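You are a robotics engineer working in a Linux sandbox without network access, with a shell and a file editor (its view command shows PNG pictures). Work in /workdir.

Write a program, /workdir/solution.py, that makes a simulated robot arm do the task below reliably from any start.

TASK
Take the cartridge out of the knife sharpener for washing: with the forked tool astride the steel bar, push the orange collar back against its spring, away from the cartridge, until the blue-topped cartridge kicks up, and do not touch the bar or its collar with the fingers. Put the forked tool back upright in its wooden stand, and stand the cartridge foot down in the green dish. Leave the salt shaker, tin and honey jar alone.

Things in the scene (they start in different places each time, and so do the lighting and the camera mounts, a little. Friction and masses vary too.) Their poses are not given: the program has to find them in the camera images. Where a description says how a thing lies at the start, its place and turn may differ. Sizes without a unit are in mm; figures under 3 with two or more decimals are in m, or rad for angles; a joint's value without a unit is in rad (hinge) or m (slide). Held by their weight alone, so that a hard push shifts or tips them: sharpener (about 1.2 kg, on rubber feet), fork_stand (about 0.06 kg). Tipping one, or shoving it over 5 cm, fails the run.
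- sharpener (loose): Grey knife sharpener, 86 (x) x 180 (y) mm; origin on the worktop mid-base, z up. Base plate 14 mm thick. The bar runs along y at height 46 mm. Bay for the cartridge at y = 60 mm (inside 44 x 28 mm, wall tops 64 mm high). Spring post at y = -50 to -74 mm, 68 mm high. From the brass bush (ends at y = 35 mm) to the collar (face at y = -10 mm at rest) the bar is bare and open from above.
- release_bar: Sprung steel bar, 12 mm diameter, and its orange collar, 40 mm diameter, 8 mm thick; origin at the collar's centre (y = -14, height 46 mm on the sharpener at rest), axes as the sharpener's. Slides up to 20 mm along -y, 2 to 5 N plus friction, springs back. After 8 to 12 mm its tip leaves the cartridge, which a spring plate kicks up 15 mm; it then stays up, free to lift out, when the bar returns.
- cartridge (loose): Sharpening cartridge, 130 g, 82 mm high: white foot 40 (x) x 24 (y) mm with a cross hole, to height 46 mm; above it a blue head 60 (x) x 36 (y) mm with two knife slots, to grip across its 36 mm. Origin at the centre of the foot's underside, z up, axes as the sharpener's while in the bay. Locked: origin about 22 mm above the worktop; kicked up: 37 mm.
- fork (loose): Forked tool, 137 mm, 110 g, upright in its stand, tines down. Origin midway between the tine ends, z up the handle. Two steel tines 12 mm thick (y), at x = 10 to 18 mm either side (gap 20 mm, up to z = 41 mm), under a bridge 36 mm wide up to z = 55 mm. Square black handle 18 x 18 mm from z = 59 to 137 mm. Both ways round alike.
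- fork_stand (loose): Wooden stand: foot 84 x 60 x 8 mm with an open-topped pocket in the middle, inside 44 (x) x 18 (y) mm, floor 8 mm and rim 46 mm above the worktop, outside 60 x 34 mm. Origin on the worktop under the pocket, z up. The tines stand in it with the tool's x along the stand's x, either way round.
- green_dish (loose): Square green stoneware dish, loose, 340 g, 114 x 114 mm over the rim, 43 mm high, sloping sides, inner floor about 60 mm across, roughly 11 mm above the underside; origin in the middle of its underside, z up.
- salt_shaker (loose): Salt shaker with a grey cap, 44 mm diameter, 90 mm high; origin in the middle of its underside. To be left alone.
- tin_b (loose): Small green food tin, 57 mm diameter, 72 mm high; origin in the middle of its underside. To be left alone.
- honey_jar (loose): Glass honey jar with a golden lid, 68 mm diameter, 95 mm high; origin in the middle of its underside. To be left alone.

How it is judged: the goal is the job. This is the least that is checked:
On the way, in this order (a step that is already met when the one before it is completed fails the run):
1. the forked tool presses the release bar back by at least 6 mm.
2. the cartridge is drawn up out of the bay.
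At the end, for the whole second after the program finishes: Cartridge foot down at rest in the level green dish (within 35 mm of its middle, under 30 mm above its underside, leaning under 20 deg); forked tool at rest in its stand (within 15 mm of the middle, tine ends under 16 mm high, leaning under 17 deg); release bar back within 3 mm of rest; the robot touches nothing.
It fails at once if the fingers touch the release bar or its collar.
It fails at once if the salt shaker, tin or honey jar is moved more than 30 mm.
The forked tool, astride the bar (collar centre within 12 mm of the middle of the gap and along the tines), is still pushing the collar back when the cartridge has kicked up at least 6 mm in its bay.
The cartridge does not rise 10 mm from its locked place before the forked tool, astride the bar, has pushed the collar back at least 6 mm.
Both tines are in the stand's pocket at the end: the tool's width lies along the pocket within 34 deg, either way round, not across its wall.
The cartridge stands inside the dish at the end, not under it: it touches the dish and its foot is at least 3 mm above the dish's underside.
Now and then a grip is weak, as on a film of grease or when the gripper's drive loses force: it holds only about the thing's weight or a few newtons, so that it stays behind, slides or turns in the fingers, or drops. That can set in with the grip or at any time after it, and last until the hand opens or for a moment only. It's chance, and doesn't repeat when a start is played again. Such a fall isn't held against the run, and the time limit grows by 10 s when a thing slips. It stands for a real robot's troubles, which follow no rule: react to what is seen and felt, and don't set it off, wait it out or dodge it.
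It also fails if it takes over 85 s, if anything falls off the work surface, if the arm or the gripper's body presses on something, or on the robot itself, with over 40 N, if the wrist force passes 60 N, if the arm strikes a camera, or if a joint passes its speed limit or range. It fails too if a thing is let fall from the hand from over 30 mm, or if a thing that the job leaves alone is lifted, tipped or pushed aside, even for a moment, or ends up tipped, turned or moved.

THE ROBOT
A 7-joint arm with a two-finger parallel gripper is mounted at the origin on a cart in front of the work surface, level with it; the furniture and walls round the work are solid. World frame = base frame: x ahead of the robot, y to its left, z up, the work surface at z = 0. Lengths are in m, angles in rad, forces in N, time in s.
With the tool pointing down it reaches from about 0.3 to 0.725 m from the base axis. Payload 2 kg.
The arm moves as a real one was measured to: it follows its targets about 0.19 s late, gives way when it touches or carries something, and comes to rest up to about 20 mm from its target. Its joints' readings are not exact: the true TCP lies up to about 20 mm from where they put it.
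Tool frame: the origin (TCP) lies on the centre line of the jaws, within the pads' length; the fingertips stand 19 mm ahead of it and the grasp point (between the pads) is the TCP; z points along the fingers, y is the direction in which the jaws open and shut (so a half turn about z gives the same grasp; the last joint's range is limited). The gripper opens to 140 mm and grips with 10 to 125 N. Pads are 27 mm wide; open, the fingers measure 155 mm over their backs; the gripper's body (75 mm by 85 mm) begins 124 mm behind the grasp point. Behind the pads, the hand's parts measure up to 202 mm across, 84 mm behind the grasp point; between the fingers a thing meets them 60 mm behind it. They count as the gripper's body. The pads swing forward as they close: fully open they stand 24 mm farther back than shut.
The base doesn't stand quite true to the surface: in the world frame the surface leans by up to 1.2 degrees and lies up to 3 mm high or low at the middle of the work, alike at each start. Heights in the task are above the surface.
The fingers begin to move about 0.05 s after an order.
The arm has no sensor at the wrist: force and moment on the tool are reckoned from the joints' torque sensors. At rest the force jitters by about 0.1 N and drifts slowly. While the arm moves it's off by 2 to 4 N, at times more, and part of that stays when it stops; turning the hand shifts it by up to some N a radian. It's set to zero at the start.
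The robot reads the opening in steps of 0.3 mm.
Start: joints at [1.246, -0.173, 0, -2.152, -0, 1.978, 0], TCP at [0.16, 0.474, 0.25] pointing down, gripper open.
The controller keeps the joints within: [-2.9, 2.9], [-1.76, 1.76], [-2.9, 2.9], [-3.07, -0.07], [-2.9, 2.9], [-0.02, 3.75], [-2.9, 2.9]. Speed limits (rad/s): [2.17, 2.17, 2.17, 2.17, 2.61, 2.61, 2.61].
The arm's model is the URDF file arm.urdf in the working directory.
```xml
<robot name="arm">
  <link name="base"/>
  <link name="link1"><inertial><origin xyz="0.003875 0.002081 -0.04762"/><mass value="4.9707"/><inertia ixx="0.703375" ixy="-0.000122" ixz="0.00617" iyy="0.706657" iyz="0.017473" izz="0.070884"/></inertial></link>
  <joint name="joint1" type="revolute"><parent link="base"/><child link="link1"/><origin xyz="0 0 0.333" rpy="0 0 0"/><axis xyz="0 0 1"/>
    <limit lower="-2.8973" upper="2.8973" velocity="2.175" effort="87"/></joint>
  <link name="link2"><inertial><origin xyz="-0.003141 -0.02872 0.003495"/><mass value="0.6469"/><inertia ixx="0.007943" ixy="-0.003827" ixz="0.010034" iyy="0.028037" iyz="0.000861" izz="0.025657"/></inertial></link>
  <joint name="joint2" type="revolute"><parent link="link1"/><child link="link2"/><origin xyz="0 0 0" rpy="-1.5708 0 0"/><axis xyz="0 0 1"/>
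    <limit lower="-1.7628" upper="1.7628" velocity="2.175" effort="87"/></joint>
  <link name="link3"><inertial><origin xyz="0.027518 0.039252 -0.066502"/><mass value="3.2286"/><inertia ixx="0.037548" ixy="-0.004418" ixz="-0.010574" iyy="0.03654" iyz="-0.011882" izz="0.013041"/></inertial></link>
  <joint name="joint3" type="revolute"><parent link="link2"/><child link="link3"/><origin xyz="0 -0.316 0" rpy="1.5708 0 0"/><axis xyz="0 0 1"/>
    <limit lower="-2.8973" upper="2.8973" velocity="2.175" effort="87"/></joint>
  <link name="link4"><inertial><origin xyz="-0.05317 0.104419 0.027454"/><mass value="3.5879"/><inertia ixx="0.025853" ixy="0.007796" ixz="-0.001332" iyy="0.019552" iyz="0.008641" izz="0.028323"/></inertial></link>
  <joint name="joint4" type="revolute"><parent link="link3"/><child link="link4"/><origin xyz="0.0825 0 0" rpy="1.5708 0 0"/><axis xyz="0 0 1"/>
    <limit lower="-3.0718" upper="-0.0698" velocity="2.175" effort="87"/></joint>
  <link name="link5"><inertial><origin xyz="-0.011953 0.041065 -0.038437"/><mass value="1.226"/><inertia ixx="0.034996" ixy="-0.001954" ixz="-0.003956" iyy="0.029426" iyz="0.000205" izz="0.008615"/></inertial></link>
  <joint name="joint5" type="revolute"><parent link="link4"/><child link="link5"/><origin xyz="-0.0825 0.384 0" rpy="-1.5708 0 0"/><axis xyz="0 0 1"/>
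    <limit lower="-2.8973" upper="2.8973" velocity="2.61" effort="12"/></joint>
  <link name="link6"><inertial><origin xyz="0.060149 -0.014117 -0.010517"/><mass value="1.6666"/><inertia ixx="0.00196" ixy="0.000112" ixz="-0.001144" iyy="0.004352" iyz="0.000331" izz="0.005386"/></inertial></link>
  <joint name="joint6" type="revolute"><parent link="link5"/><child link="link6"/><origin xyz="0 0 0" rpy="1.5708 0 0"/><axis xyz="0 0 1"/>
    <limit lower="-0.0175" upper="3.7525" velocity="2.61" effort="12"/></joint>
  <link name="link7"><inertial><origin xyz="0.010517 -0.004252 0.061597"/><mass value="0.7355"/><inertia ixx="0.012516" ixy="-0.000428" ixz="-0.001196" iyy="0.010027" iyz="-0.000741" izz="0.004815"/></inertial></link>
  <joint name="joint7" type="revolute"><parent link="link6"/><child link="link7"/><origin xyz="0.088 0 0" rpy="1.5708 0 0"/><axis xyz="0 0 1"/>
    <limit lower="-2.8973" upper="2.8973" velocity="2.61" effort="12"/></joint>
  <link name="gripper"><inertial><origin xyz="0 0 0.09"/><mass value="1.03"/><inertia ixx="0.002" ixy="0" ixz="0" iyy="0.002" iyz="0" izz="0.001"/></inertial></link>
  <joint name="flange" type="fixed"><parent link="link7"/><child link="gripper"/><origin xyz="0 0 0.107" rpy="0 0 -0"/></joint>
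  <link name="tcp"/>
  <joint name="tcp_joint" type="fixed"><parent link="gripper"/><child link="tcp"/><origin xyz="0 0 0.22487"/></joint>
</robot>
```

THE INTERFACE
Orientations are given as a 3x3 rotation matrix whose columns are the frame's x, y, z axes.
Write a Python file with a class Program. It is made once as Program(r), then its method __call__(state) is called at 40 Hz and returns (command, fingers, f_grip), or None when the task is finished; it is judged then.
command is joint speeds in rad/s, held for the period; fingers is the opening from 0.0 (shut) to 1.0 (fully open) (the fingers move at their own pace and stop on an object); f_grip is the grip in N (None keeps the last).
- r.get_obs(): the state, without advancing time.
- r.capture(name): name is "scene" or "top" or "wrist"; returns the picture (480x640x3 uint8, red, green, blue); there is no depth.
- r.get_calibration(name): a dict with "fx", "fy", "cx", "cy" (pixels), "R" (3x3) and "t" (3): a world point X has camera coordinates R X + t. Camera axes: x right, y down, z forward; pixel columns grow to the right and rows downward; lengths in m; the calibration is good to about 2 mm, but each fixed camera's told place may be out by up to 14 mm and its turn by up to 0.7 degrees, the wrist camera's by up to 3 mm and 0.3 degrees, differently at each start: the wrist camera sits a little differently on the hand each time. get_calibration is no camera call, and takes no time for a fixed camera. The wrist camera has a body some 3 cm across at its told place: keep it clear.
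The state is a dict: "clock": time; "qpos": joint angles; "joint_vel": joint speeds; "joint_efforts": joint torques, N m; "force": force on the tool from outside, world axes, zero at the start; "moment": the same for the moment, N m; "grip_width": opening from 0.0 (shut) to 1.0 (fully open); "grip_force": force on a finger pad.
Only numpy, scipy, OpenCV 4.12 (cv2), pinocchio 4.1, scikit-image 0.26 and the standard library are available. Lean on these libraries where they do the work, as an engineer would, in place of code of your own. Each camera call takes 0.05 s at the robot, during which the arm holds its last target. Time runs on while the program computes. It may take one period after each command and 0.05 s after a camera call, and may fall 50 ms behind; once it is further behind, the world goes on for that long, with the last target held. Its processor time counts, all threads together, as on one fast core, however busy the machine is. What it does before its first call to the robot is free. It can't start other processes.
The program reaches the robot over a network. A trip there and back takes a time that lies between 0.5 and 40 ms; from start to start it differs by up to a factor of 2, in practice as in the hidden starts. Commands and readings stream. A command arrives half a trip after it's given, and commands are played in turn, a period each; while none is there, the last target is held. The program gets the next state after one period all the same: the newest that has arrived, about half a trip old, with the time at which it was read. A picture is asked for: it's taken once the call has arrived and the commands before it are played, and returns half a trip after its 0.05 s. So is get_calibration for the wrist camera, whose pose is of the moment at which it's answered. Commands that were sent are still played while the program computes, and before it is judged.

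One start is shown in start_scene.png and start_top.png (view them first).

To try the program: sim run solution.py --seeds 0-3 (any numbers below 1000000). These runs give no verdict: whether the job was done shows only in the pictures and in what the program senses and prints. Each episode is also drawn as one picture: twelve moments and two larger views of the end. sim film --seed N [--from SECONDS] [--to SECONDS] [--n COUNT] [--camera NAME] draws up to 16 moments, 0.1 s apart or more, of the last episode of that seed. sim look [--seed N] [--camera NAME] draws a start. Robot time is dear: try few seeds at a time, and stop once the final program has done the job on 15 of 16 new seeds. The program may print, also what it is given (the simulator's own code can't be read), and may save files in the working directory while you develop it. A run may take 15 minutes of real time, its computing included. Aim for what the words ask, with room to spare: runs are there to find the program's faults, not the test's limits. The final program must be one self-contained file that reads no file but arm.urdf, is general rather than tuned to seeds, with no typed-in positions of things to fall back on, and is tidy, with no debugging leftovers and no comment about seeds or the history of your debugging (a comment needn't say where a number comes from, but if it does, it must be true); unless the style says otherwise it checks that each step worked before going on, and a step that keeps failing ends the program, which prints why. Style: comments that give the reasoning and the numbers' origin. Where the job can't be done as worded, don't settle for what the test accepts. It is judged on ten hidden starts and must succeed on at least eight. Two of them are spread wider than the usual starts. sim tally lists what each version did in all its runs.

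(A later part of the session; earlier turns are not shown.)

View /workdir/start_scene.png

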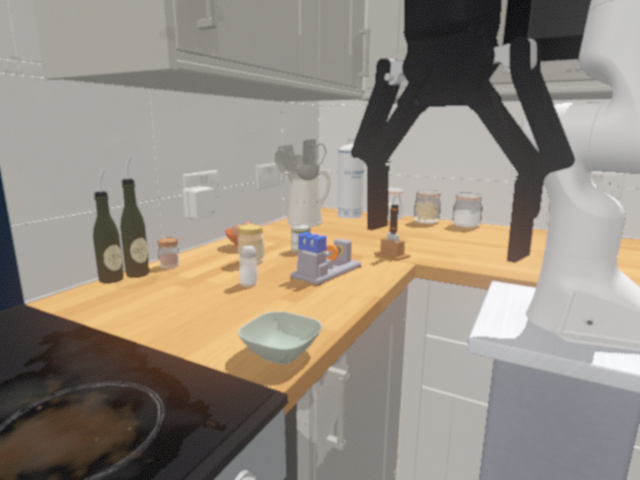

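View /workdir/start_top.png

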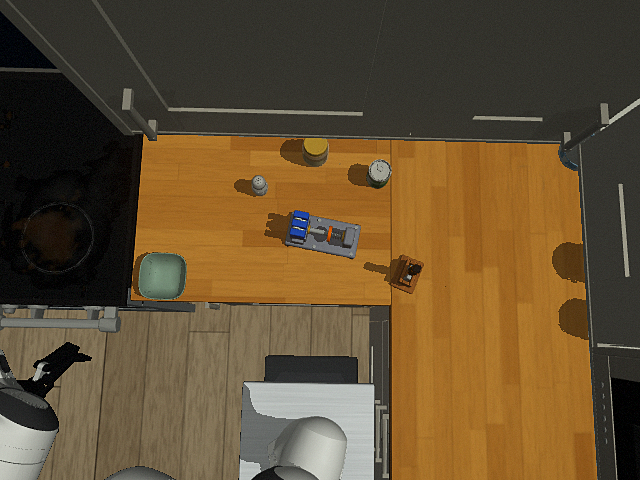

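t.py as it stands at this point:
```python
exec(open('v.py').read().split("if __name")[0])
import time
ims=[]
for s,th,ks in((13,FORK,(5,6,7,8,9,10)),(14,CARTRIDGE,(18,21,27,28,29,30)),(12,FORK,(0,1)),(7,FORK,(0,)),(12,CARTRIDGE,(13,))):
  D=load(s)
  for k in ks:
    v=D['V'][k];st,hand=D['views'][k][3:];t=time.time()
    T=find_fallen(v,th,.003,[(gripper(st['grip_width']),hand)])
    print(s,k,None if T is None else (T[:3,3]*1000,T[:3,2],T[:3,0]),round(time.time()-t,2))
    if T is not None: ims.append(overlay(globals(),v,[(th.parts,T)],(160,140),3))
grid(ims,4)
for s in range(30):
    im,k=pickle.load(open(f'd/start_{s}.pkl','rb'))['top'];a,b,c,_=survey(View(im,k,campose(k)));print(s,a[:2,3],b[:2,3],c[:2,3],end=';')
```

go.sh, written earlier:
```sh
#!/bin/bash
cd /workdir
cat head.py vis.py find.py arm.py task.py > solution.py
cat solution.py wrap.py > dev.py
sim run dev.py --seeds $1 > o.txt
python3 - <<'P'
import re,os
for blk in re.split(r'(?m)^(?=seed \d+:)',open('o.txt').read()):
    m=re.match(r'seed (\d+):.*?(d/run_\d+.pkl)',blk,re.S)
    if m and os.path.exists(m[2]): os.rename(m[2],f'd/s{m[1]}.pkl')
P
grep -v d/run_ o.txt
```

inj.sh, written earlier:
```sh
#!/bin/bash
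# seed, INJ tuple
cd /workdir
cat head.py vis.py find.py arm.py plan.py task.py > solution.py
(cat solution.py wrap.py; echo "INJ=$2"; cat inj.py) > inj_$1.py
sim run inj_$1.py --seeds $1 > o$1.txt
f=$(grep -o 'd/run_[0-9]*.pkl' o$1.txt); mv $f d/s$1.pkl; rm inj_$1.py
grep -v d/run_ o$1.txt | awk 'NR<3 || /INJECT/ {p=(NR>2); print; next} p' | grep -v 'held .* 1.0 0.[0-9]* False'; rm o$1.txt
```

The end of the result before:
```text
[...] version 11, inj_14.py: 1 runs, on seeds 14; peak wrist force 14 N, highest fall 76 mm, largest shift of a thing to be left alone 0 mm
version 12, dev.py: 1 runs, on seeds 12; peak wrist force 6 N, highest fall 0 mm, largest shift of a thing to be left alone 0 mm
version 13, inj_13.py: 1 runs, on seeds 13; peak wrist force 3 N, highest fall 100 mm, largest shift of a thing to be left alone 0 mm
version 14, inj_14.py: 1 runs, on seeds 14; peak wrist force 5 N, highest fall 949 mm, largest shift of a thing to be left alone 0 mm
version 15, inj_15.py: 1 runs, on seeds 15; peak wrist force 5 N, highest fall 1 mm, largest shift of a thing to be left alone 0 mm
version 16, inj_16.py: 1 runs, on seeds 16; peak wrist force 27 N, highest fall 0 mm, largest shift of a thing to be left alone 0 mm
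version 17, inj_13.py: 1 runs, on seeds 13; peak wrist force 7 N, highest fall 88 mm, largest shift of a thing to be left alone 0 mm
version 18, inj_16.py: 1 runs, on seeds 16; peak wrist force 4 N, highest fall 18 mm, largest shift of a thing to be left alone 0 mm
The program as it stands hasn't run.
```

```bash
cd /workdir && ls -t pics | head -5; cat v.py; ./go.sh 17-19
```

View /workdir/pics/film_58_16.png

```text
film_58_16.png
film_57_13.png
part_3_14.png
film_56_16.png
film_55_15.png
import sys
exec(open('solution.py').read())
from dbg import *
from plot import plot
def load(s):
    D=pickle.load(open(f'd/s{s}.pkl','rb')); D['V']=[View(*v[:3]) for v in D['views']]; return D
def up(pp): return [Part(c,p/MM) for c,p in pp]
def pics(s,a=0,b=99,size=(200,170),f=2,n=5):
    D=load(s);ims=[]
    for i,v in list(enumerate(D['V']))[a:b]:
        it=[(up(F[1]),F[3][0],[(up(p),T) for p,T in F[4]]) for F in D['fits'] if F[0]==i]
        st=D['views'][i][3]
        im=overlay(globals(),v,it or [([box('grey',.5,.5,.5,.1)],v.pose@shift(.3,0,.1))],size,f,np.array([300,235.]) if st else None)
        cv2.putText(im,f"{i} t={st['clock']:.1f}" if st else f'{i}',(3,14),0,.5,(255,255,255)); ims.append(im)
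    grid(ims,n)
def track(s,a=0,b=99):
    L=[l for l in load(s)['log'] if a<l[0]['clock']<b];A=Arm();t=np.array([l[0]['clock'] for l in L]);P=[0,0,.08]
    E=[(apply(A.fk(l[0]['qpos']),P)-apply(A.fk(l[1]),P))*1000 for l in L]
    plot(t,[('err mm',np.clip(E,-6,6)),('tcp',[A.fk(l[0]['qpos'])[:3,3] for l in L]),('F',[l[0]['force'] for l in L]),('qerr',[np.clip(l[1]-l[0]['qpos'],-.02,.02) for l in L]),('load',[l[4] for l in L]),('grip',[(l[0]['grip_width']*140,l[0]['grip_force']) for l in L])],'p.png',H=220)
if __name__=='__main__': eval(sys.argv[1])
seed 17: ran (37.28 s, 0.3 s of it while the program computed)
  peaks (forces smoothed over 0.04 s; joint_speed as a share of its limit): {'wrist_N': 4.21, 'joint_speed': 0.55}
  printed:
    0.0 slant 8.0 0.02
    0.0 swing margin 41.05 z 0.25 0.22
    3.3 stand [ 416.  -310.5   -0.4][-9.8 -1.2 -1.4] d [ 29.5 -23.6  -0.4][ 1.8 -1.2 -1.4] 0.97
    3.3 swing margin 95.35 z 0.22 0.19
    4.6 stand [ 415.1 -309.4    0.3][-9.7 -1.3 -1.4] d [-1.1  0.8  0.8][ 0.  -0.1  0. ] 1.0
    6.6    held [ 0. -0. -0.][-0.  0.  0.] 55 1.0 0.12 False 68.01
    7.4    held [ 0.4  0.  -0.2][-0.  -0.2 -0.1] 55 0.98 0.11 False 68.01
    8.1 swing margin 6.36 z 0.23 0.23
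    9.8    held [-0.  0.  0.][-0.  0. -0.] 55 1.0 0.12 False 67.96
    9.8 sharpener [566.4 -23.7   4. ][-3.5 -2.   0.2] d [5.8 9.7 4.4][ 2.1 -2.   0.2] 0.96
    10.7    held [ 0. -0.  0.][ 0.  0. -0.] 55 0.98 0.15 False 67.96
    10.7 sharpener [565.5 -21.4   5.7][-3.3 -2.   0.4] d [-0.9  2.2  1.7][ 0.3 -0.   0.2] 0.94
    12.4    held [-0.  0.  0.][-0.  0.  0.] 55 1.0 0.21 False 67.96
    14.3    held [ 0. -0.  0.][-0.  0.  0.] 55 0.98 0.23 False 68.11
    14.3 kick True [(34, 0.9), (35, 0.9)] collar -15.22
    15.5    held [-0. -0. -0.][ 0.  0. -0.] 55 1.0 0.2 False 68.38
    16.4 swing margin 12.41 z 0.25 0.25
    18.1    held [ 0.3  0.  -0.1][-0.  -0.1  0. ] 55 0.98 0.15 False 68.39
    18.1 stand [ 414.6 -312.4   -0.3][-9.7 -1.7 -1.3] d [ 0.  -3.  -0.7][-0.  -0.5  0. ] 1.0
    19.1    held [-0. -0. -0.][ 0.  0. -0.] 55 0.98 0.11 False 68.4
    19.1 stand [ 414.7 -309.1    0.7][-9.7 -1.5 -1.2] d [-0.5  3.2  1.1][0.1 0.3 0.1] 1.0
    21.8    stopped [-0.17  0.02  1.09] [-1.78  2.54  8.46]
    22.0    held [0. 0. 0.][-0.  0. -0.] 55 1.0 0.11 False 68.4
    23.9 stand [ 414.6 -310.     0.6][-9.5 -1.5 -1.2] d [ 0.1 -0.9 -0.2][ 0.2  0.  -0. ] 0.99
    23.9 slant 8.0 0.03
    24.3 swing margin 10.87 z 0.19 0.19
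    26.6 sharpener [567.5 -19.3   7.3][-3.2 -1.4  1.9] d [1.9 2.3 1.6][0.1 0.6 1.5] 0.91
    28.4    held [0. 0. 0.][0. 0. 0.] 28 1.0 0.1 False 69.71
    29.2    held [-0. -0.  0.][-0.  0.  0.] 28 1.0 0.13 False 70.02
    29.8 swing margin 5.28 z 0.19 0.19
    31.4    held [-0.  0.  0.][-0.  0.  0.] 28 1.0 0.16 False 70.16
    31.4 dish [491.6 353.1   3.7][20.6 -2.1  1.1] d [14.4 19.8  4.1][ 2.4 -2.1  1.1] 1.0
    31.4 swing margin 25.96 z 0.19 0.13
    33.0    held [-0.  0.  0.][-0.  0.  0.] 28 1.0 0.09 False 70.16
    33.0 dish [489.  354.3   5.6][20.8 -2.3  1. ] d [-2.  2.  2.][ 0.3 -0.2 -0.1] 1.0
    34.1    stopped [-0.15  0.25 10.47] [-1.63 -0.21  5.18]
    Done: the fork is in its stand and the cartridge stands in the dish.
seed 18: ran (38.29 s, 0.09 s of it while the program computed)
  peaks (forces smoothed over 0.04 s; joint_speed as a share of its limit): {'wrist_N': 7.87, 'joint_speed': 0.55}
  printed:
    0.0 slant 8.0 0.02
    0.0 swing margin 71.09 z 0.25 0.22
    3.0 stand [ 406.1 -219.5    2. ][-6.9 -1.5 -1.3] d [ 13.1 -27.6   2. ][ 2.5 -1.5 -1.3] 0.97
    3.0 swing margin 140.92 z 0.22 0.19
    4.1 stand [ 404.7 -218.3    2.8][-6.8 -1.3 -1.3] d [-1.5  1.   0.8][0.2 0.2 0. ] 1.0
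    6.3    held [-0.  0.  0.][0. 0. 0.] 55 1.0 0.16 False 68.24
    7.1    held [0.1 0.1 0.5][-0.  -0.4 -0. ] 55 1.0 0.18 False 68.24
    7.8 swing margin 120.17 z 0.23 0.23
    9.3    held [-0. -0. -0.][ 0.  0. -0.] 55 1.0 0.14 False 68.12
    9.3 sharpener [459.3 -31.7   3.2][-14.9  -2.    0.6] d [ 1.2 10.   1.2][ 2.1 -2.   0.6] 0.96
    10.2    held [-0. -0. -0.][ 0.  0. -0.] 55 1.0 0.14 False 68.05
    10.2 sharpener [458.8 -28.9   4.5][-14.7  -2.2   0.8] d [-1.1  2.6  1.3][ 0.1 -0.2  0.2] 0.94
    12.4    held [-0. -0.  0.][-0.  0.  0.] 55 1.0 0.16 False 68.04
    14.3    held [-0.  0.  0.][-0.  0. -0.] 55 0.98 0.26 False 68.14
    14.3 kick True [(34, 0.91), (34, 0.91)] collar -15.92
    15.6    held [-0.  0.  0.][-0.  0.  0.] 55 1.0 0.15 False 68.45
    16.5 swing margin 130.83 z 0.25 0.25
    18.1    held [ 0.1 -0.   0.3][-0.  -0.1  0. ] 55 1.0 0.13 False 68.49
    18.1 stand [ 404.7 -221.1    1.2][-6.6 -1.5 -1.3] d [ 0.3 -2.8 -1.6][ 0.1 -0.3 -0. ] 1.0
    19.1    held [ 0. -0.  0.][-0.  0.  0.] 55 1.0 0.11 False 68.48
    19.1 stand [ 404.4 -217.9    1.7][-6.5 -1.8 -1.2] d [-0.7  3.2  0.6][ 0.1 -0.2  0.1] 0.99
    21.7    stopped [-0.28  0.05  3.58] [-5.01  3.5  15.7 ]
    21.9    held [0. 0. 0.][ 0.  0. -0.] 55 1.0 0.27 False 68.71
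    23.7 stand [ 404.7 -218.9    1.2][-6.7 -1.6 -1.1] d [ 0.4 -1.  -0.6][-0.2  0.2  0.1] 0.99
    23.7 slant 8.0 0.02
    23.7 swing margin 120.44 z 0.19 0.19
    26.0 sharpener [460.7 -26.4   6.2][-14.3  -1.4   2.5] d [1.3 2.9 1.6][0.4 0.8 1.8] 0.92
    27.8    held [ 0. -0.  0.][-0.  0.  0.] 28 1.0 0.11 False 69.8
    28.7    held [-0.  0. -0.][-0.  0.  0.] 28 1.0 0.45 False 70.06
    29.4 swing margin 6.47 z 0.21 0.21
    32.2    held [ 0.  0. -0.][-0.  0. -0.] 28 0.96 0.55 False 20.71
    32.2 dish [523.9 326.9   6.8][15.6 -2.5  1.3] d [10.9 20.8  4.7][ 1.6 -2.5  1.3] 1.0
    32.2 swing margin 29.52 z 0.21 0.13
    33.8    held [-0. -0.  0.][0. 0. 0.] 28 1.0 0.57 False 20.72
    33.8 dish [521.6 328.5   6.9][16.4 -2.5  1.1] d [-1.7  2.2  0.2][ 0.7  0.  -0.2] 1.0
    35.2    stopped [0.05 0.33 7.88] [-0.8  -0.56  5.42]
    Done: the fork is in its stand and the cartridge stands in the dish.
seed 19: ran (37.33 s, 0.56 s of it while the program computed)
  peaks (forces smoothed over 0.04 s; joint_speed as a share of its limit): {'wrist_N': 5.42, 'joint_speed': 0.38}
  printed:
    0.0 slant 20.0 0.04
    0.0 swing margin 10.34 z 0.25 0.22
    2.1 stand [558.1 348.6   7.7][21.1 -0.5 -0.6] d [  7.4 -18.7   7.7][ 0.9 -0.5 -0.6] 0.65
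    2.1 swing margin 4.59 z 0.22 0.2
    3.2 stand [556.4 348.9   8.5][21.2 -1.5 -0.7] d [-1.4  0.8  0.8][ 0.1 -0.9 -0.1] 0.97
    5.3    held [-0. -0.  0.][-0.  0.  0.] 53 1.0 0.11 False 67.97
    6.0    held [-0.3 -1.  -0.5][-0.  -0.3  0.1] 53 1.0 0.06 False 67.97
    6.8 swing margin 11.01 z 0.24 0.24
    8.6    held [-0.  0.  0.][ 0.  0. -0.] 53 1.0 0.18 False 68.03
    8.6 sharpener [500.3 -78.    6.2][-15.9  -2.2   0.7] d [ -3.5 -14.2  -1.5][ 1.8 -2.2  0.7] 0.95
    8.6 swing margin 103.78 z 0.24 0.24
    10.1    held [ 0. -0.  0.][-0.  0.  0.] 53 1.0 0.18 False 67.95
    10.1 sharpener [499.2 -75.    6.3][-15.5  -2.1   0.9] d [-1.8  2.6  0.2][0.4 0.1 0.2] 0.93
    12.3    held [-0. -0. -0.][ 0.  0. -0.] 53 1.0 0.18 False 67.95
    14.2    held [ 0. -0.  0.][ 0.  0. -0.] 53 1.0 0.14 False 68.1
    14.2 kick True [(35, 0.92), (35, 0.92)] collar -15.47
    15.5    held [0. 0. 0.][-0.  0.  0.] 53 1.0 0.18 False 68.58
    16.4 swing margin 7.7 z 0.25 0.25
    18.3    held [ 0.2 -0.1 -0.1][-0.1 -0.1 -0. ] 53 1.0 0.1 False 68.55
    18.3 stand [559.1 346.2   8.7][20.8 -2.  -0.7] d [ 1.5 -3.5  0.2][-0.4 -0.5 -0.1] 0.99
    19.3    held [ 0.  0. -0.][0. 0. 0.] 53 1.0 0.07 False 68.49
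    19.3 stand [556.7 348.3   7.2][20.8 -2.2 -0.8] d [-1.5  2.9 -1.4][-0.  -0.3 -0.1] 0.98
    22.4    held [0. 0. 0.][0. 0. 0.] 53 1.0 0.09 False 68.5
    24.3 stand [556.9 348.    7.7][21.  -2.1 -0.7] d [ 0.1 -0.4  0.5][0.2 0.1 0. ] 0.99
    24.3 slant 8.0 0.02
    24.6 swing margin 14.09 z 0.2 0.2
    26.9 sharpener [501.1 -73.7   5.4][-15.6  -1.1   2.4] d [ 1.4  1.7 -1. ][-0.1  0.9  1.5] 0.91
    28.7    held [-0.  0. -0.][ 0.  0. -0.] 27 1.0 0.15 False 68.77
    29.6    held [-0.  0.  0.][ 0.  0. -0.] 27 1.0 0.26 False 69.03
    29.9 swing margin 72.68 z 0.16 0.16
    31.6    held [-0.  0.  0.][ 0.  0. -0.] 27 0.93 0.38 False 69.16
    31.6 dish [ 466.5 -307.5    5. ][27.8 -2.3  0.6] d [-20.9  -6.9  -2.7][ 1.5 -2.3  0.6] 0.92
    31.6 swing margin 93.94 z 0.16 0.14
    33.0    held [0. 0. 0.][ 0.  0. -0.] 27 1.0 0.24 False 69.25
    33.0 dish [ 465.4 -306.1    3.2][28.7 -2.3  0.4] d [-0.4  1.7 -1.8][ 0.8  0.1 -0.2] 0.94
    34.2    stopped [ 0.11 -0.86  6.6 ] [-2.62  2.39  7.12]
    Done: the fork is in its stand and the cartridge stands in the dish.
seed 17 drawn, picture: /workdir/pics/film_61_17.png
seed 18 drawn, picture: /workdir/pics/film_61_18.png
seed 19 drawn, picture: /workdir/pics/film_61_19.png
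3 run
```

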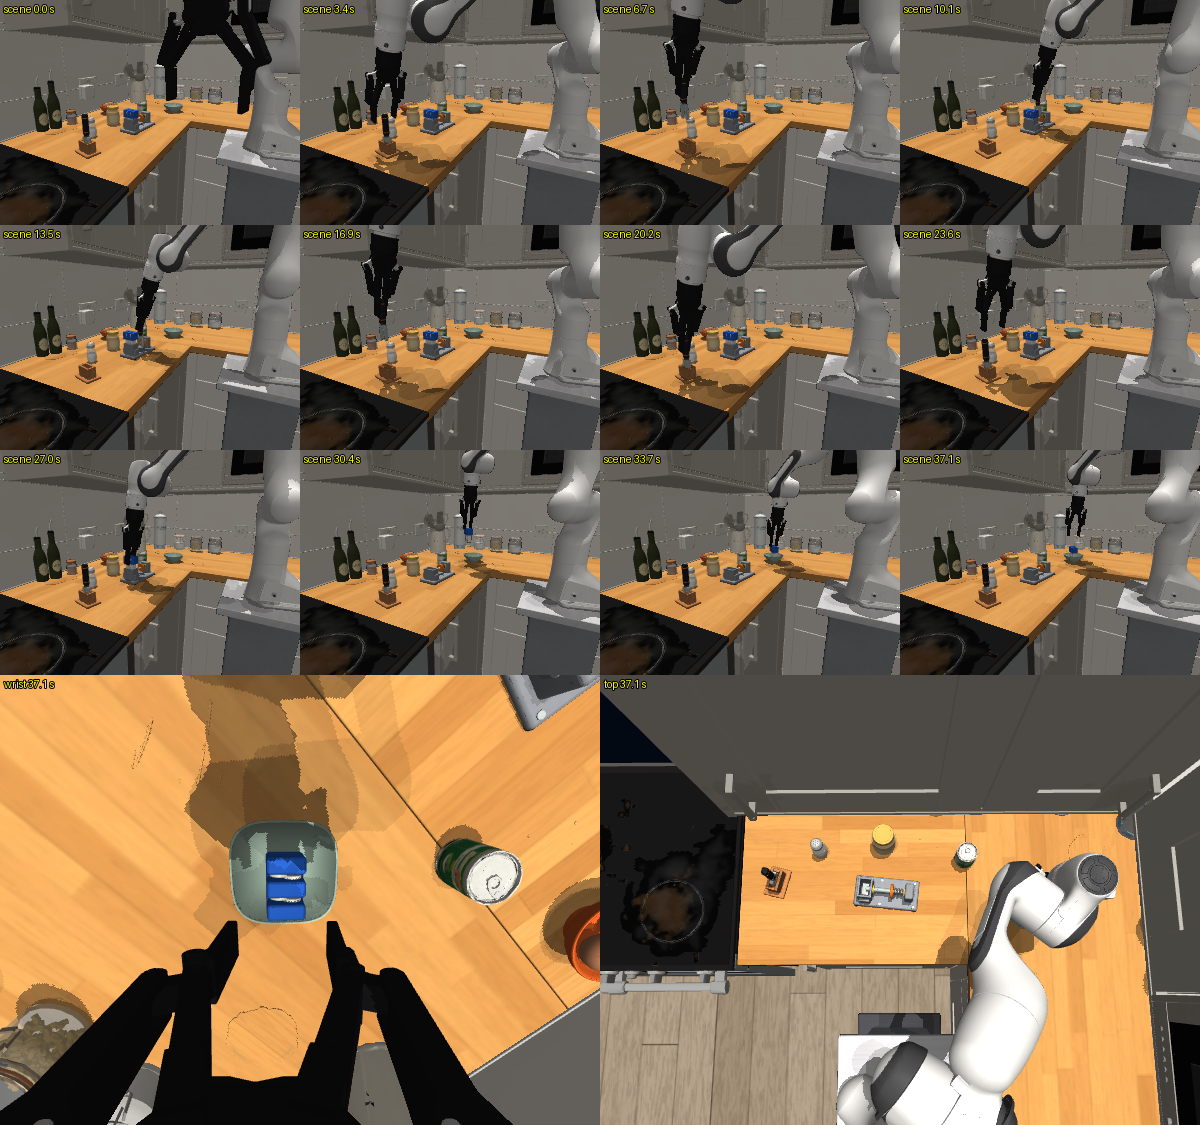

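```bash
cd /workdir && cat > t.py <<'E'
from v import *
from scipy.spatial.transform import Rotation as Ro
f=lambda x:str(np.round(x[:3,3]*1000,1))+str(np.round(Ro.from_matrix(x[:3,:3]).as_euler('ZYX',degrees=True),1))
ims=[]
for s in (17,18,19):
    D=load(s);F=D['fits'][-1];print(s,'start',f(F[2]),'rel',f(inv(F[2])@F[3][0]),F[3][1])
    v=D['V'][F[0]]
    T,sh=fit(v,DISH,F[2]@inv(DISH_FLOOR),[8,8,8,4,4,5],None,[(HEAD,F[3][0])]+[(up(p),T) for p,T in F[4]]);print('  dish',f(T),sh,'cart in dish',f(inv(T)@F[3][0]))
    for k in (-3,-2,-1):
        c=D['V'][len(D['views'])-1 if 0 else F[0]+k+1].image
        ims.append(cv2.resize(c[120:340,190:410,::-1],None,fx=2,fy=2))
cv2.imwrite('m.png',np.vstack([np.hstack(ims[i:i+3]) for i in (0,3,6)]))
E
python3 t.py
```

View /workdir/m.png

```text
17 start [488.6 353.9  16.6][20.8 -2.3  1. ] rel [ 0.9 -2.5  2.3][-0.2 -0.  -2.8] 0.9411764705882353
  dish [492.  353.2   4.8][20.6 -3.3 -0.4] 1.0 cart in dish [-1.3 -0.7 14.3][ 0.   1.  -1.4]
18 start [521.2 328.1  17.9][-73.6   1.1   2.5] rel [0.1 1.5 2.3][-0.  -0.4 -1.9] 0.9411764705882353
  dish [523.  326.6   6.5][-73.8  -0.5   1.9] 1.0 cart in dish [-1.7  0.7 13.7][ 0.1  1.1 -1.3]
19 start [ 465.1 -306.3   14.2][-61.3   0.4   2.3] rel [ 1.3 -3.  -0.7][-0.1 -0.3 -1.5] 0.8928571428571429
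  dish [ 465.7 -309.9    2.8][-61.9  -2.1   0.7] 1.0 cart in dish [-1.8 -1.7 10.7][0.4 2.2 0.1]
```

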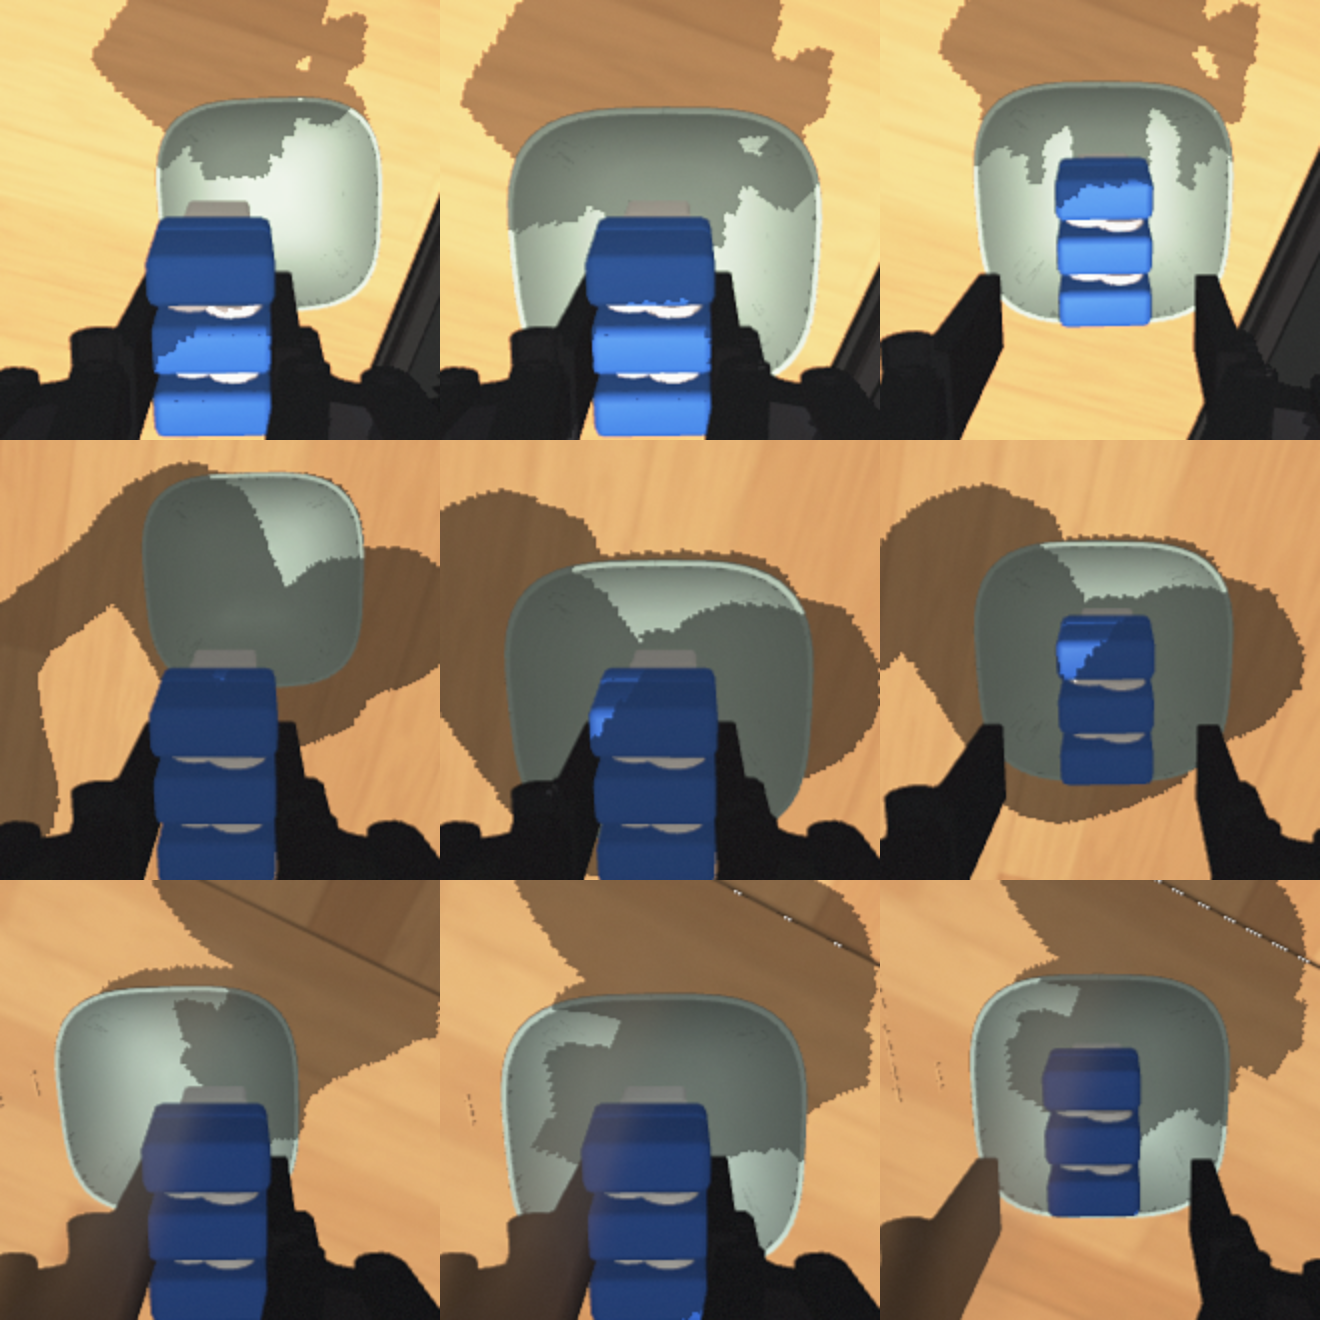

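```bash
cd /workdir && cat inj.py; ./inj.sh 17 "('cartridge','d[\"sharpener\"]>190',10,14)" ; ./inj.sh 18 "('fork','d[\"sharpener\"]<80 and L[\"sharpener\"][2]<70',10,12)"
```

```text
_P3=Program
class Program(_P3):
    n_inj=None
    def __call__(s,st):
        out=super().__call__(st)
        if out is None: return None
        if s.n_inj is None and s.thing is not None and s.thing.name==INJ[0]:
            T=s.hand@s.held;L={k:(inv(v)@T)[:3,3]*1000 for k,v in s.pose.items()};d={k:np.hypot(*v[:2]) for k,v in L.items()}
            if eval(INJ[1],dict(L=L,d=d,s=s,np=np)): s.n_inj=INJ[2]; s.say('INJECT',T)
        if s.n_inj:
            s.n_inj-=1; return out[0],(s.width+INJ[3]*MM)/STROKE,out[2]
        return out
_pr=plan_rescue
def plan_rescue(arm,te,thing,pose,goals):
    t=_tm.process_time();r=_pr(arm,te,thing,pose,goals)
    f=lambda x:str(np.round(x[:3,3]*1000))+str(np.round(x[:3,2],2))+str(np.round(x[:3,0],2))
    print('PLAN',f(pose),None if r is None else ('hand',f(r[0]),'goal',f(r[3])),round(_tm.process_time()-t,2));return r
seed 17: ran (52.14 s, 0.48 s of it while the program computed)
  peaks (forces smoothed over 0.04 s; joint_speed as a share of its limit): {'wrist_N': 4.24, 'joint_speed': 0.55}
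    30.9 INJECT [531.2 169.4 126. ][ 6.4 -0.9  1.1]
    31.6 s: place_cartridge: the cartridge has left the fingers.
    32.1 swing margin 20.93 z 0.21 0.22
    32.9 dish [489.8 352.4   5.2][20.9 -2.3  0.9] d [12.5 19.7  5.6][ 2.7 -2.3  0.9] 1.0
    PLAN [442. 196.  22.][-0.94  0.34 -0.02][-0.34 -0.94 -0.  ] ('hand', '[382. 218.  24.][ 0.68 -0.24 -0.69][-0.65  0.24 -0.72]', 'goal', '[489. 352.  16.][-0.03 -0.03  1.  ][-0.36  0.93  0.01]') 0.03
    32.9 swing margin 60.51 z 0.22 0.23
    41.5 swing margin 175.96 z 0.21 0.21
    46.2    held [ 0.  0. -0.][0. 0. 0.] 81 0.7 2.7 False 71.06
    46.2 dish [480.4 353.8   3.2][21.1 -2.3  0.3] d [-8.4  4.6 -1.7][ 0.2 -0.  -0.6] 0.97
    47.7    held [ 0.  0. -0.][-0.  0.  0.] 81 0.98 0.78 False 71.01
    47.7 dish [479.4 353.2   3.5][21.2 -2.4 -0.1] d [-1.1 -0.2  0.3][ 0.2 -0.1 -0.4] 0.72
    49.0    stopped [0.09 0.31 6.95] [-1.64  1.    2.06]
    Done: the fork is in its stand and the cartridge stands in the dish.
seed 17 drawn, picture: /workdir/pics/film_62_17.png
1 run
seed 18: ran (25.26 s, 0.38 s of it while the program computed)
  peaks (forces smoothed over 0.04 s; joint_speed as a share of its limit): {'wrist_N': 7.82, 'joint_speed': 0.55}
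    10.0 INJECT [459.3 -21.9  71.7][-15.2  -1.7   0.5]
    10.2 s: the fork has slipped by 41 mm.
    10.2    held [-41.   -0.3   5.3][ 0.  15.4  0.1] 55 0.25 2.49 True 0.0
    10.2 sharpener [458.7 -28.9   4.7][-14.8  -2.2   0.8] d [-1.2  2.6  1.5][ 0.1 -0.2  0.3] 0.96
    10.2 s: release_catch: the fork has slipped, and goes back for a new grip.
    11.2 swing margin 128.82 z 0.24 0.24
    12.7 s: the fork has slipped by 35 mm.
    12.7    held [34.1 -1.  -8. ][  0.1 -19.3   0. ] 37 0.68 1.09 True 70.63
    12.7 stand [ 403.5 -222.     1.9][-6.9 -1.4 -1.6] d [-0.7 -3.8 -0.9][-0.2 -0.2 -0.3] 0.99
    13.9 stand [ 391.1 -220.9    1.4][-7.1 -0.4 -1.3] d [-12.5  -0.4  -0.2][-0.2  1.   0.3] 1.0
    15.3    stopped [-0.    1.09 34.94] [-2.76  2.75 14.9 ]
    15.9 s: stow_fork: the tines have not gone into the pocket.
    16.1 stand [ 377.2 -220.2    1.6][-7.1  0.3 -1.3] d [-13.9  -1.    0.3][0.1 0.7 0.1] 1.0
    16.6 stand [ 364.  -218.4    2.1][-7.8  0.6 -1.2] d [-13.3   0.1   0.4][-0.7  0.3  0.1] 1.0
    18.0    stopped [ 0.8   0.25 34.16] [-2.96  1.26 12.59]
    18.6 s: stow_fork: the tines have not gone into the pocket.
    18.8 stand [ 350.  -218.     1.9][-8.1  1.2 -1. ] d [-13.8  -1.4  -0.4][-0.4  0.6  0.2] 1.0
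    19.4 stand [ 337.4 -216.     2.4][-8.8  1.8 -1.3] d [-12.8   0.1   0.2][-0.6  0.6 -0.4] 1.0
    20.7    stopped [ 1.94 -0.1  33.57] [-0.39  0.29  9.79]
    20.9    held [-0.  0.  0.][0. 0. 0.] 48 0.81 1.28 False 70.89
    21.3 s: stow_fork: the tines have not gone into the pocket.
    21.5 stand [ 324.1 -215.5    1.8][-8.7  2.2 -1.1] d [-13.1  -1.5  -1. ][0.1 0.5 0.3] 1.0
    22.0 stand [ 311.3 -214.2    2.1][-9.   2.8 -1.2] d [-12.9  -0.7  -0.3][-0.3  0.5 -0.1] 1.0
    23.4    stopped [ 2.96 -0.14 33.68] [0.05 1.16 8.98]
    23.6    held [-0. -0.  0.][-0.  0. -0.] 48 0.81 1.28 False 70.86
    24.0 s: stow_fork: the tines have not gone into the pocket.
    Stopped: stow_fork keeps failing.
seed 18 drawn, picture: /workdir/pics/film_63_18.png
1 run
```

```bash
cd /workdir && python3 v.py 'pics(18,5,17,(240,200),2,4)'; sim film --seed 18 --from 9.8 --to 16 --n 12 | tail -1
```

View /workdir/m.png

View /workdir/pics/film_62_17.png

```text
picture: /workdir/pics/part_4_18.png
```

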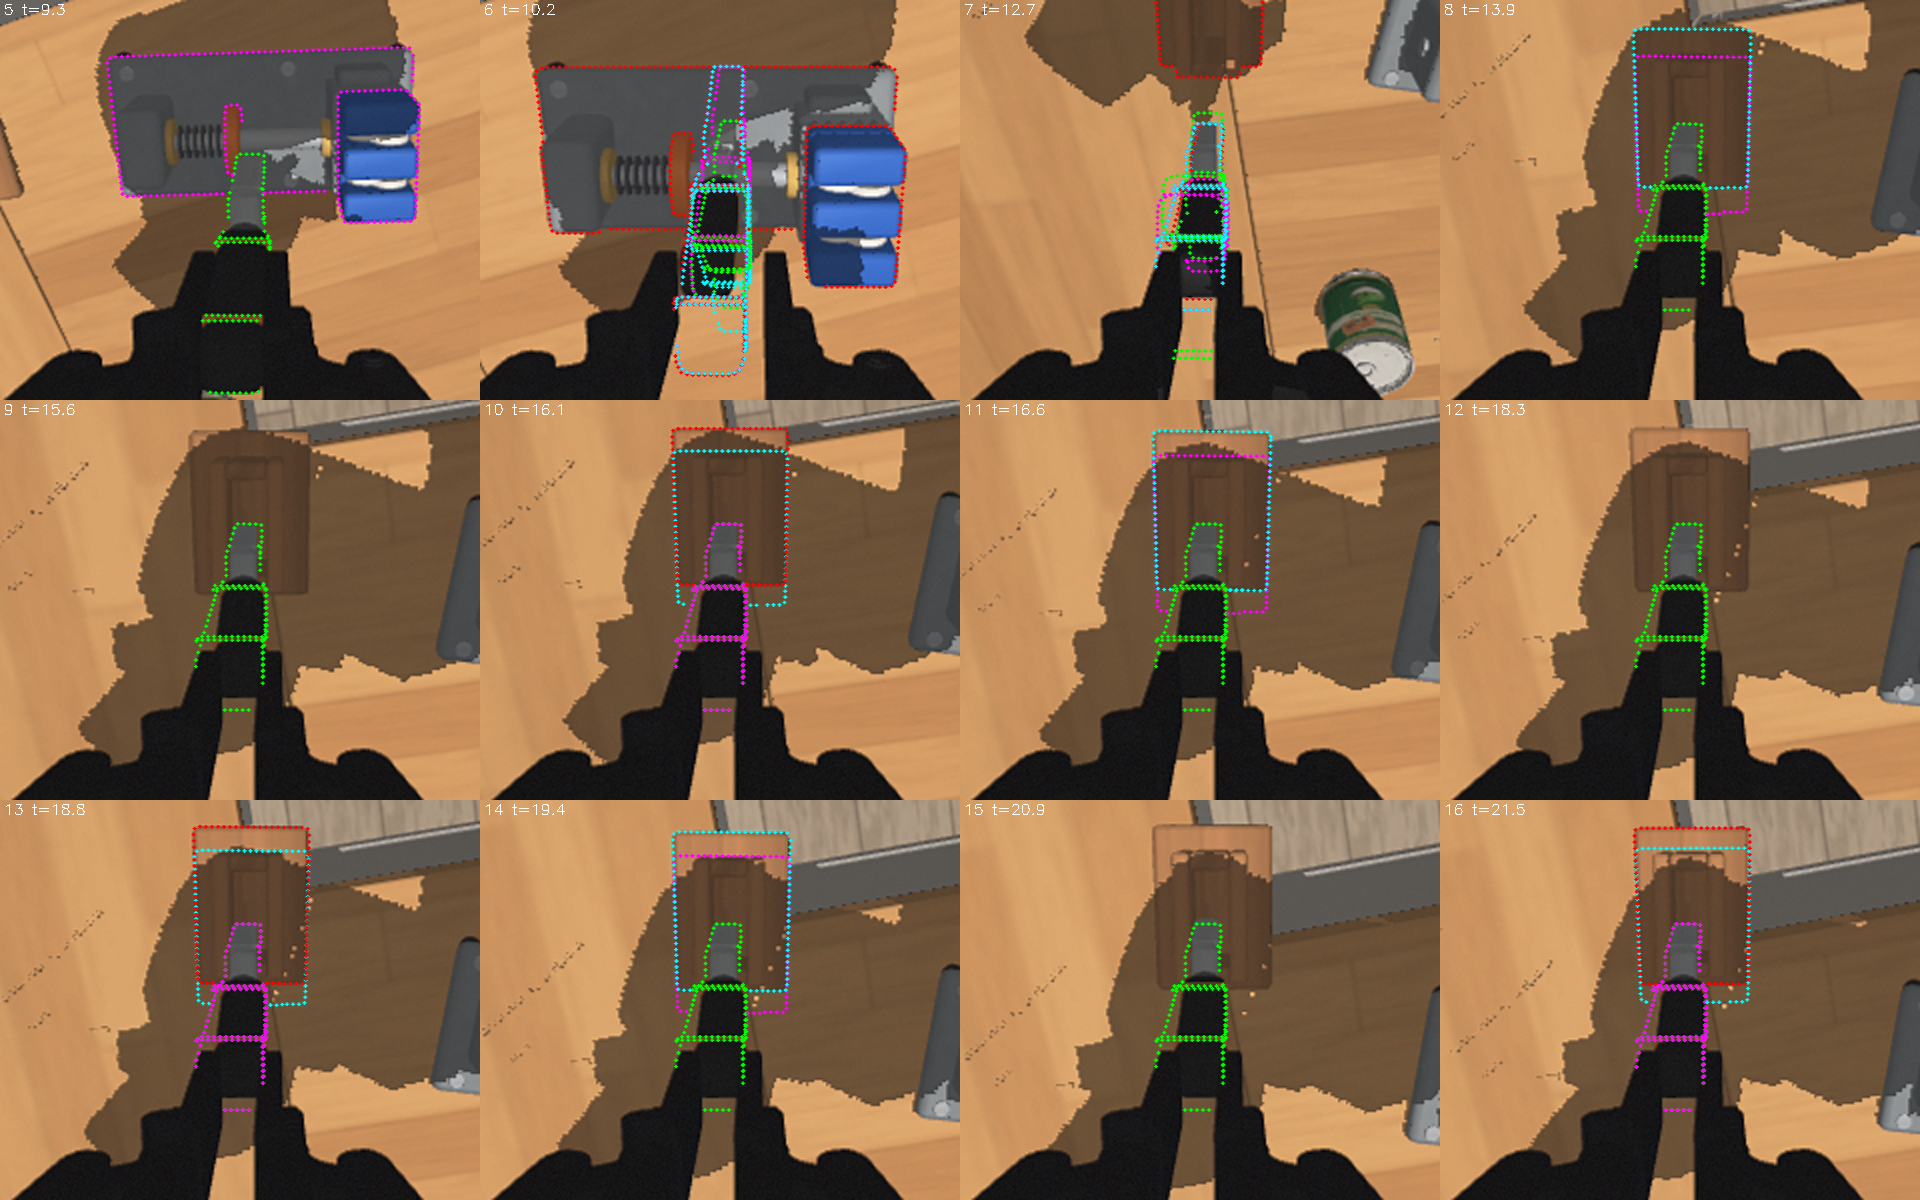

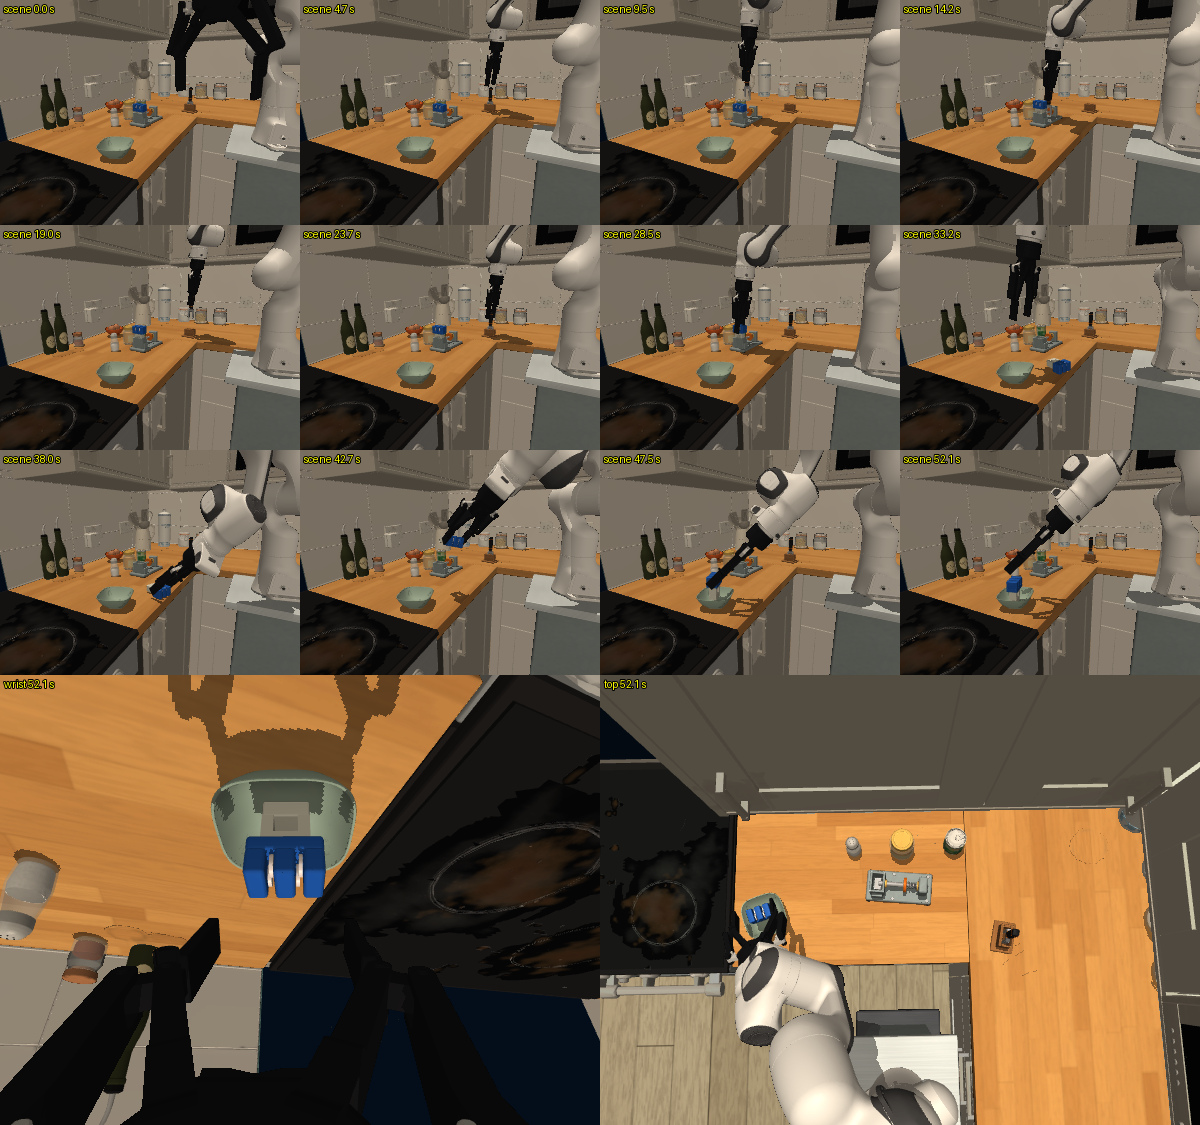

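```bash
cd /workdir && cat > t.py <<'E'
from v import *
from scipy.spatial.transform import Rotation as Ro
import time
f=lambda x:str(np.round(x[:3,3]*1000,1))+str(np.round(Ro.from_matrix(x[:3,:3]).as_euler('ZYX',degrees=True),1))
D=load(18)
F=[F for F in D['fits'] if F[0]==5 and len(F[1])==len(FORK.parts)][0]
held=inv(D['views'][5][4])@F[3][0]
ims=[]
for i in (6,7,8,9,12):
    v=D['V'][i];hand=D['views'][i][4];sc=[(gripper(D['views'][i][3]['grip_width']),hand)]
    t=time.process_time();T=find_in_hand(v,FORK,hand@held,hand,sc);print(i,f(inv(hand@held)@T),agreement(v,FORK.parts,T,sc),slide(v,FORK.parts,T,0,sc)[1],time.process_time()-t)
    ims.append(overlay(globals(),v,[(FORK.parts,T,sc)],(140,200),3,np.array([300,235.])))
grid(ims,5)
E
python3 t.py
```

View /workdir/m.png

```text
6 [-41.   -0.3   5.3][ 0.  15.4  0.1] 0.1989795918367347 24.233520984649658 0.7915772200000002
7 [-14.3  -0.9  -3.3][ 0.  11.6  0. ] 0.5128205128205128 33.75381565093994 0.617195986
8 [-15.3  -1.    0.5][ 0.1 11.  -0. ] 0.5526315789473685 37.32982587814331 0.6141614359999998
9 [-21.9  -0.7   1. ][ 0.  16.2  0.1] 0.45977011494252873 35.185845375061035 0.5341822680000003
12 [-15.1  -1.1   0.9][ 0.1 10.7 -0.1] 0.56 36.52993965148926 0.36458495699999993
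```

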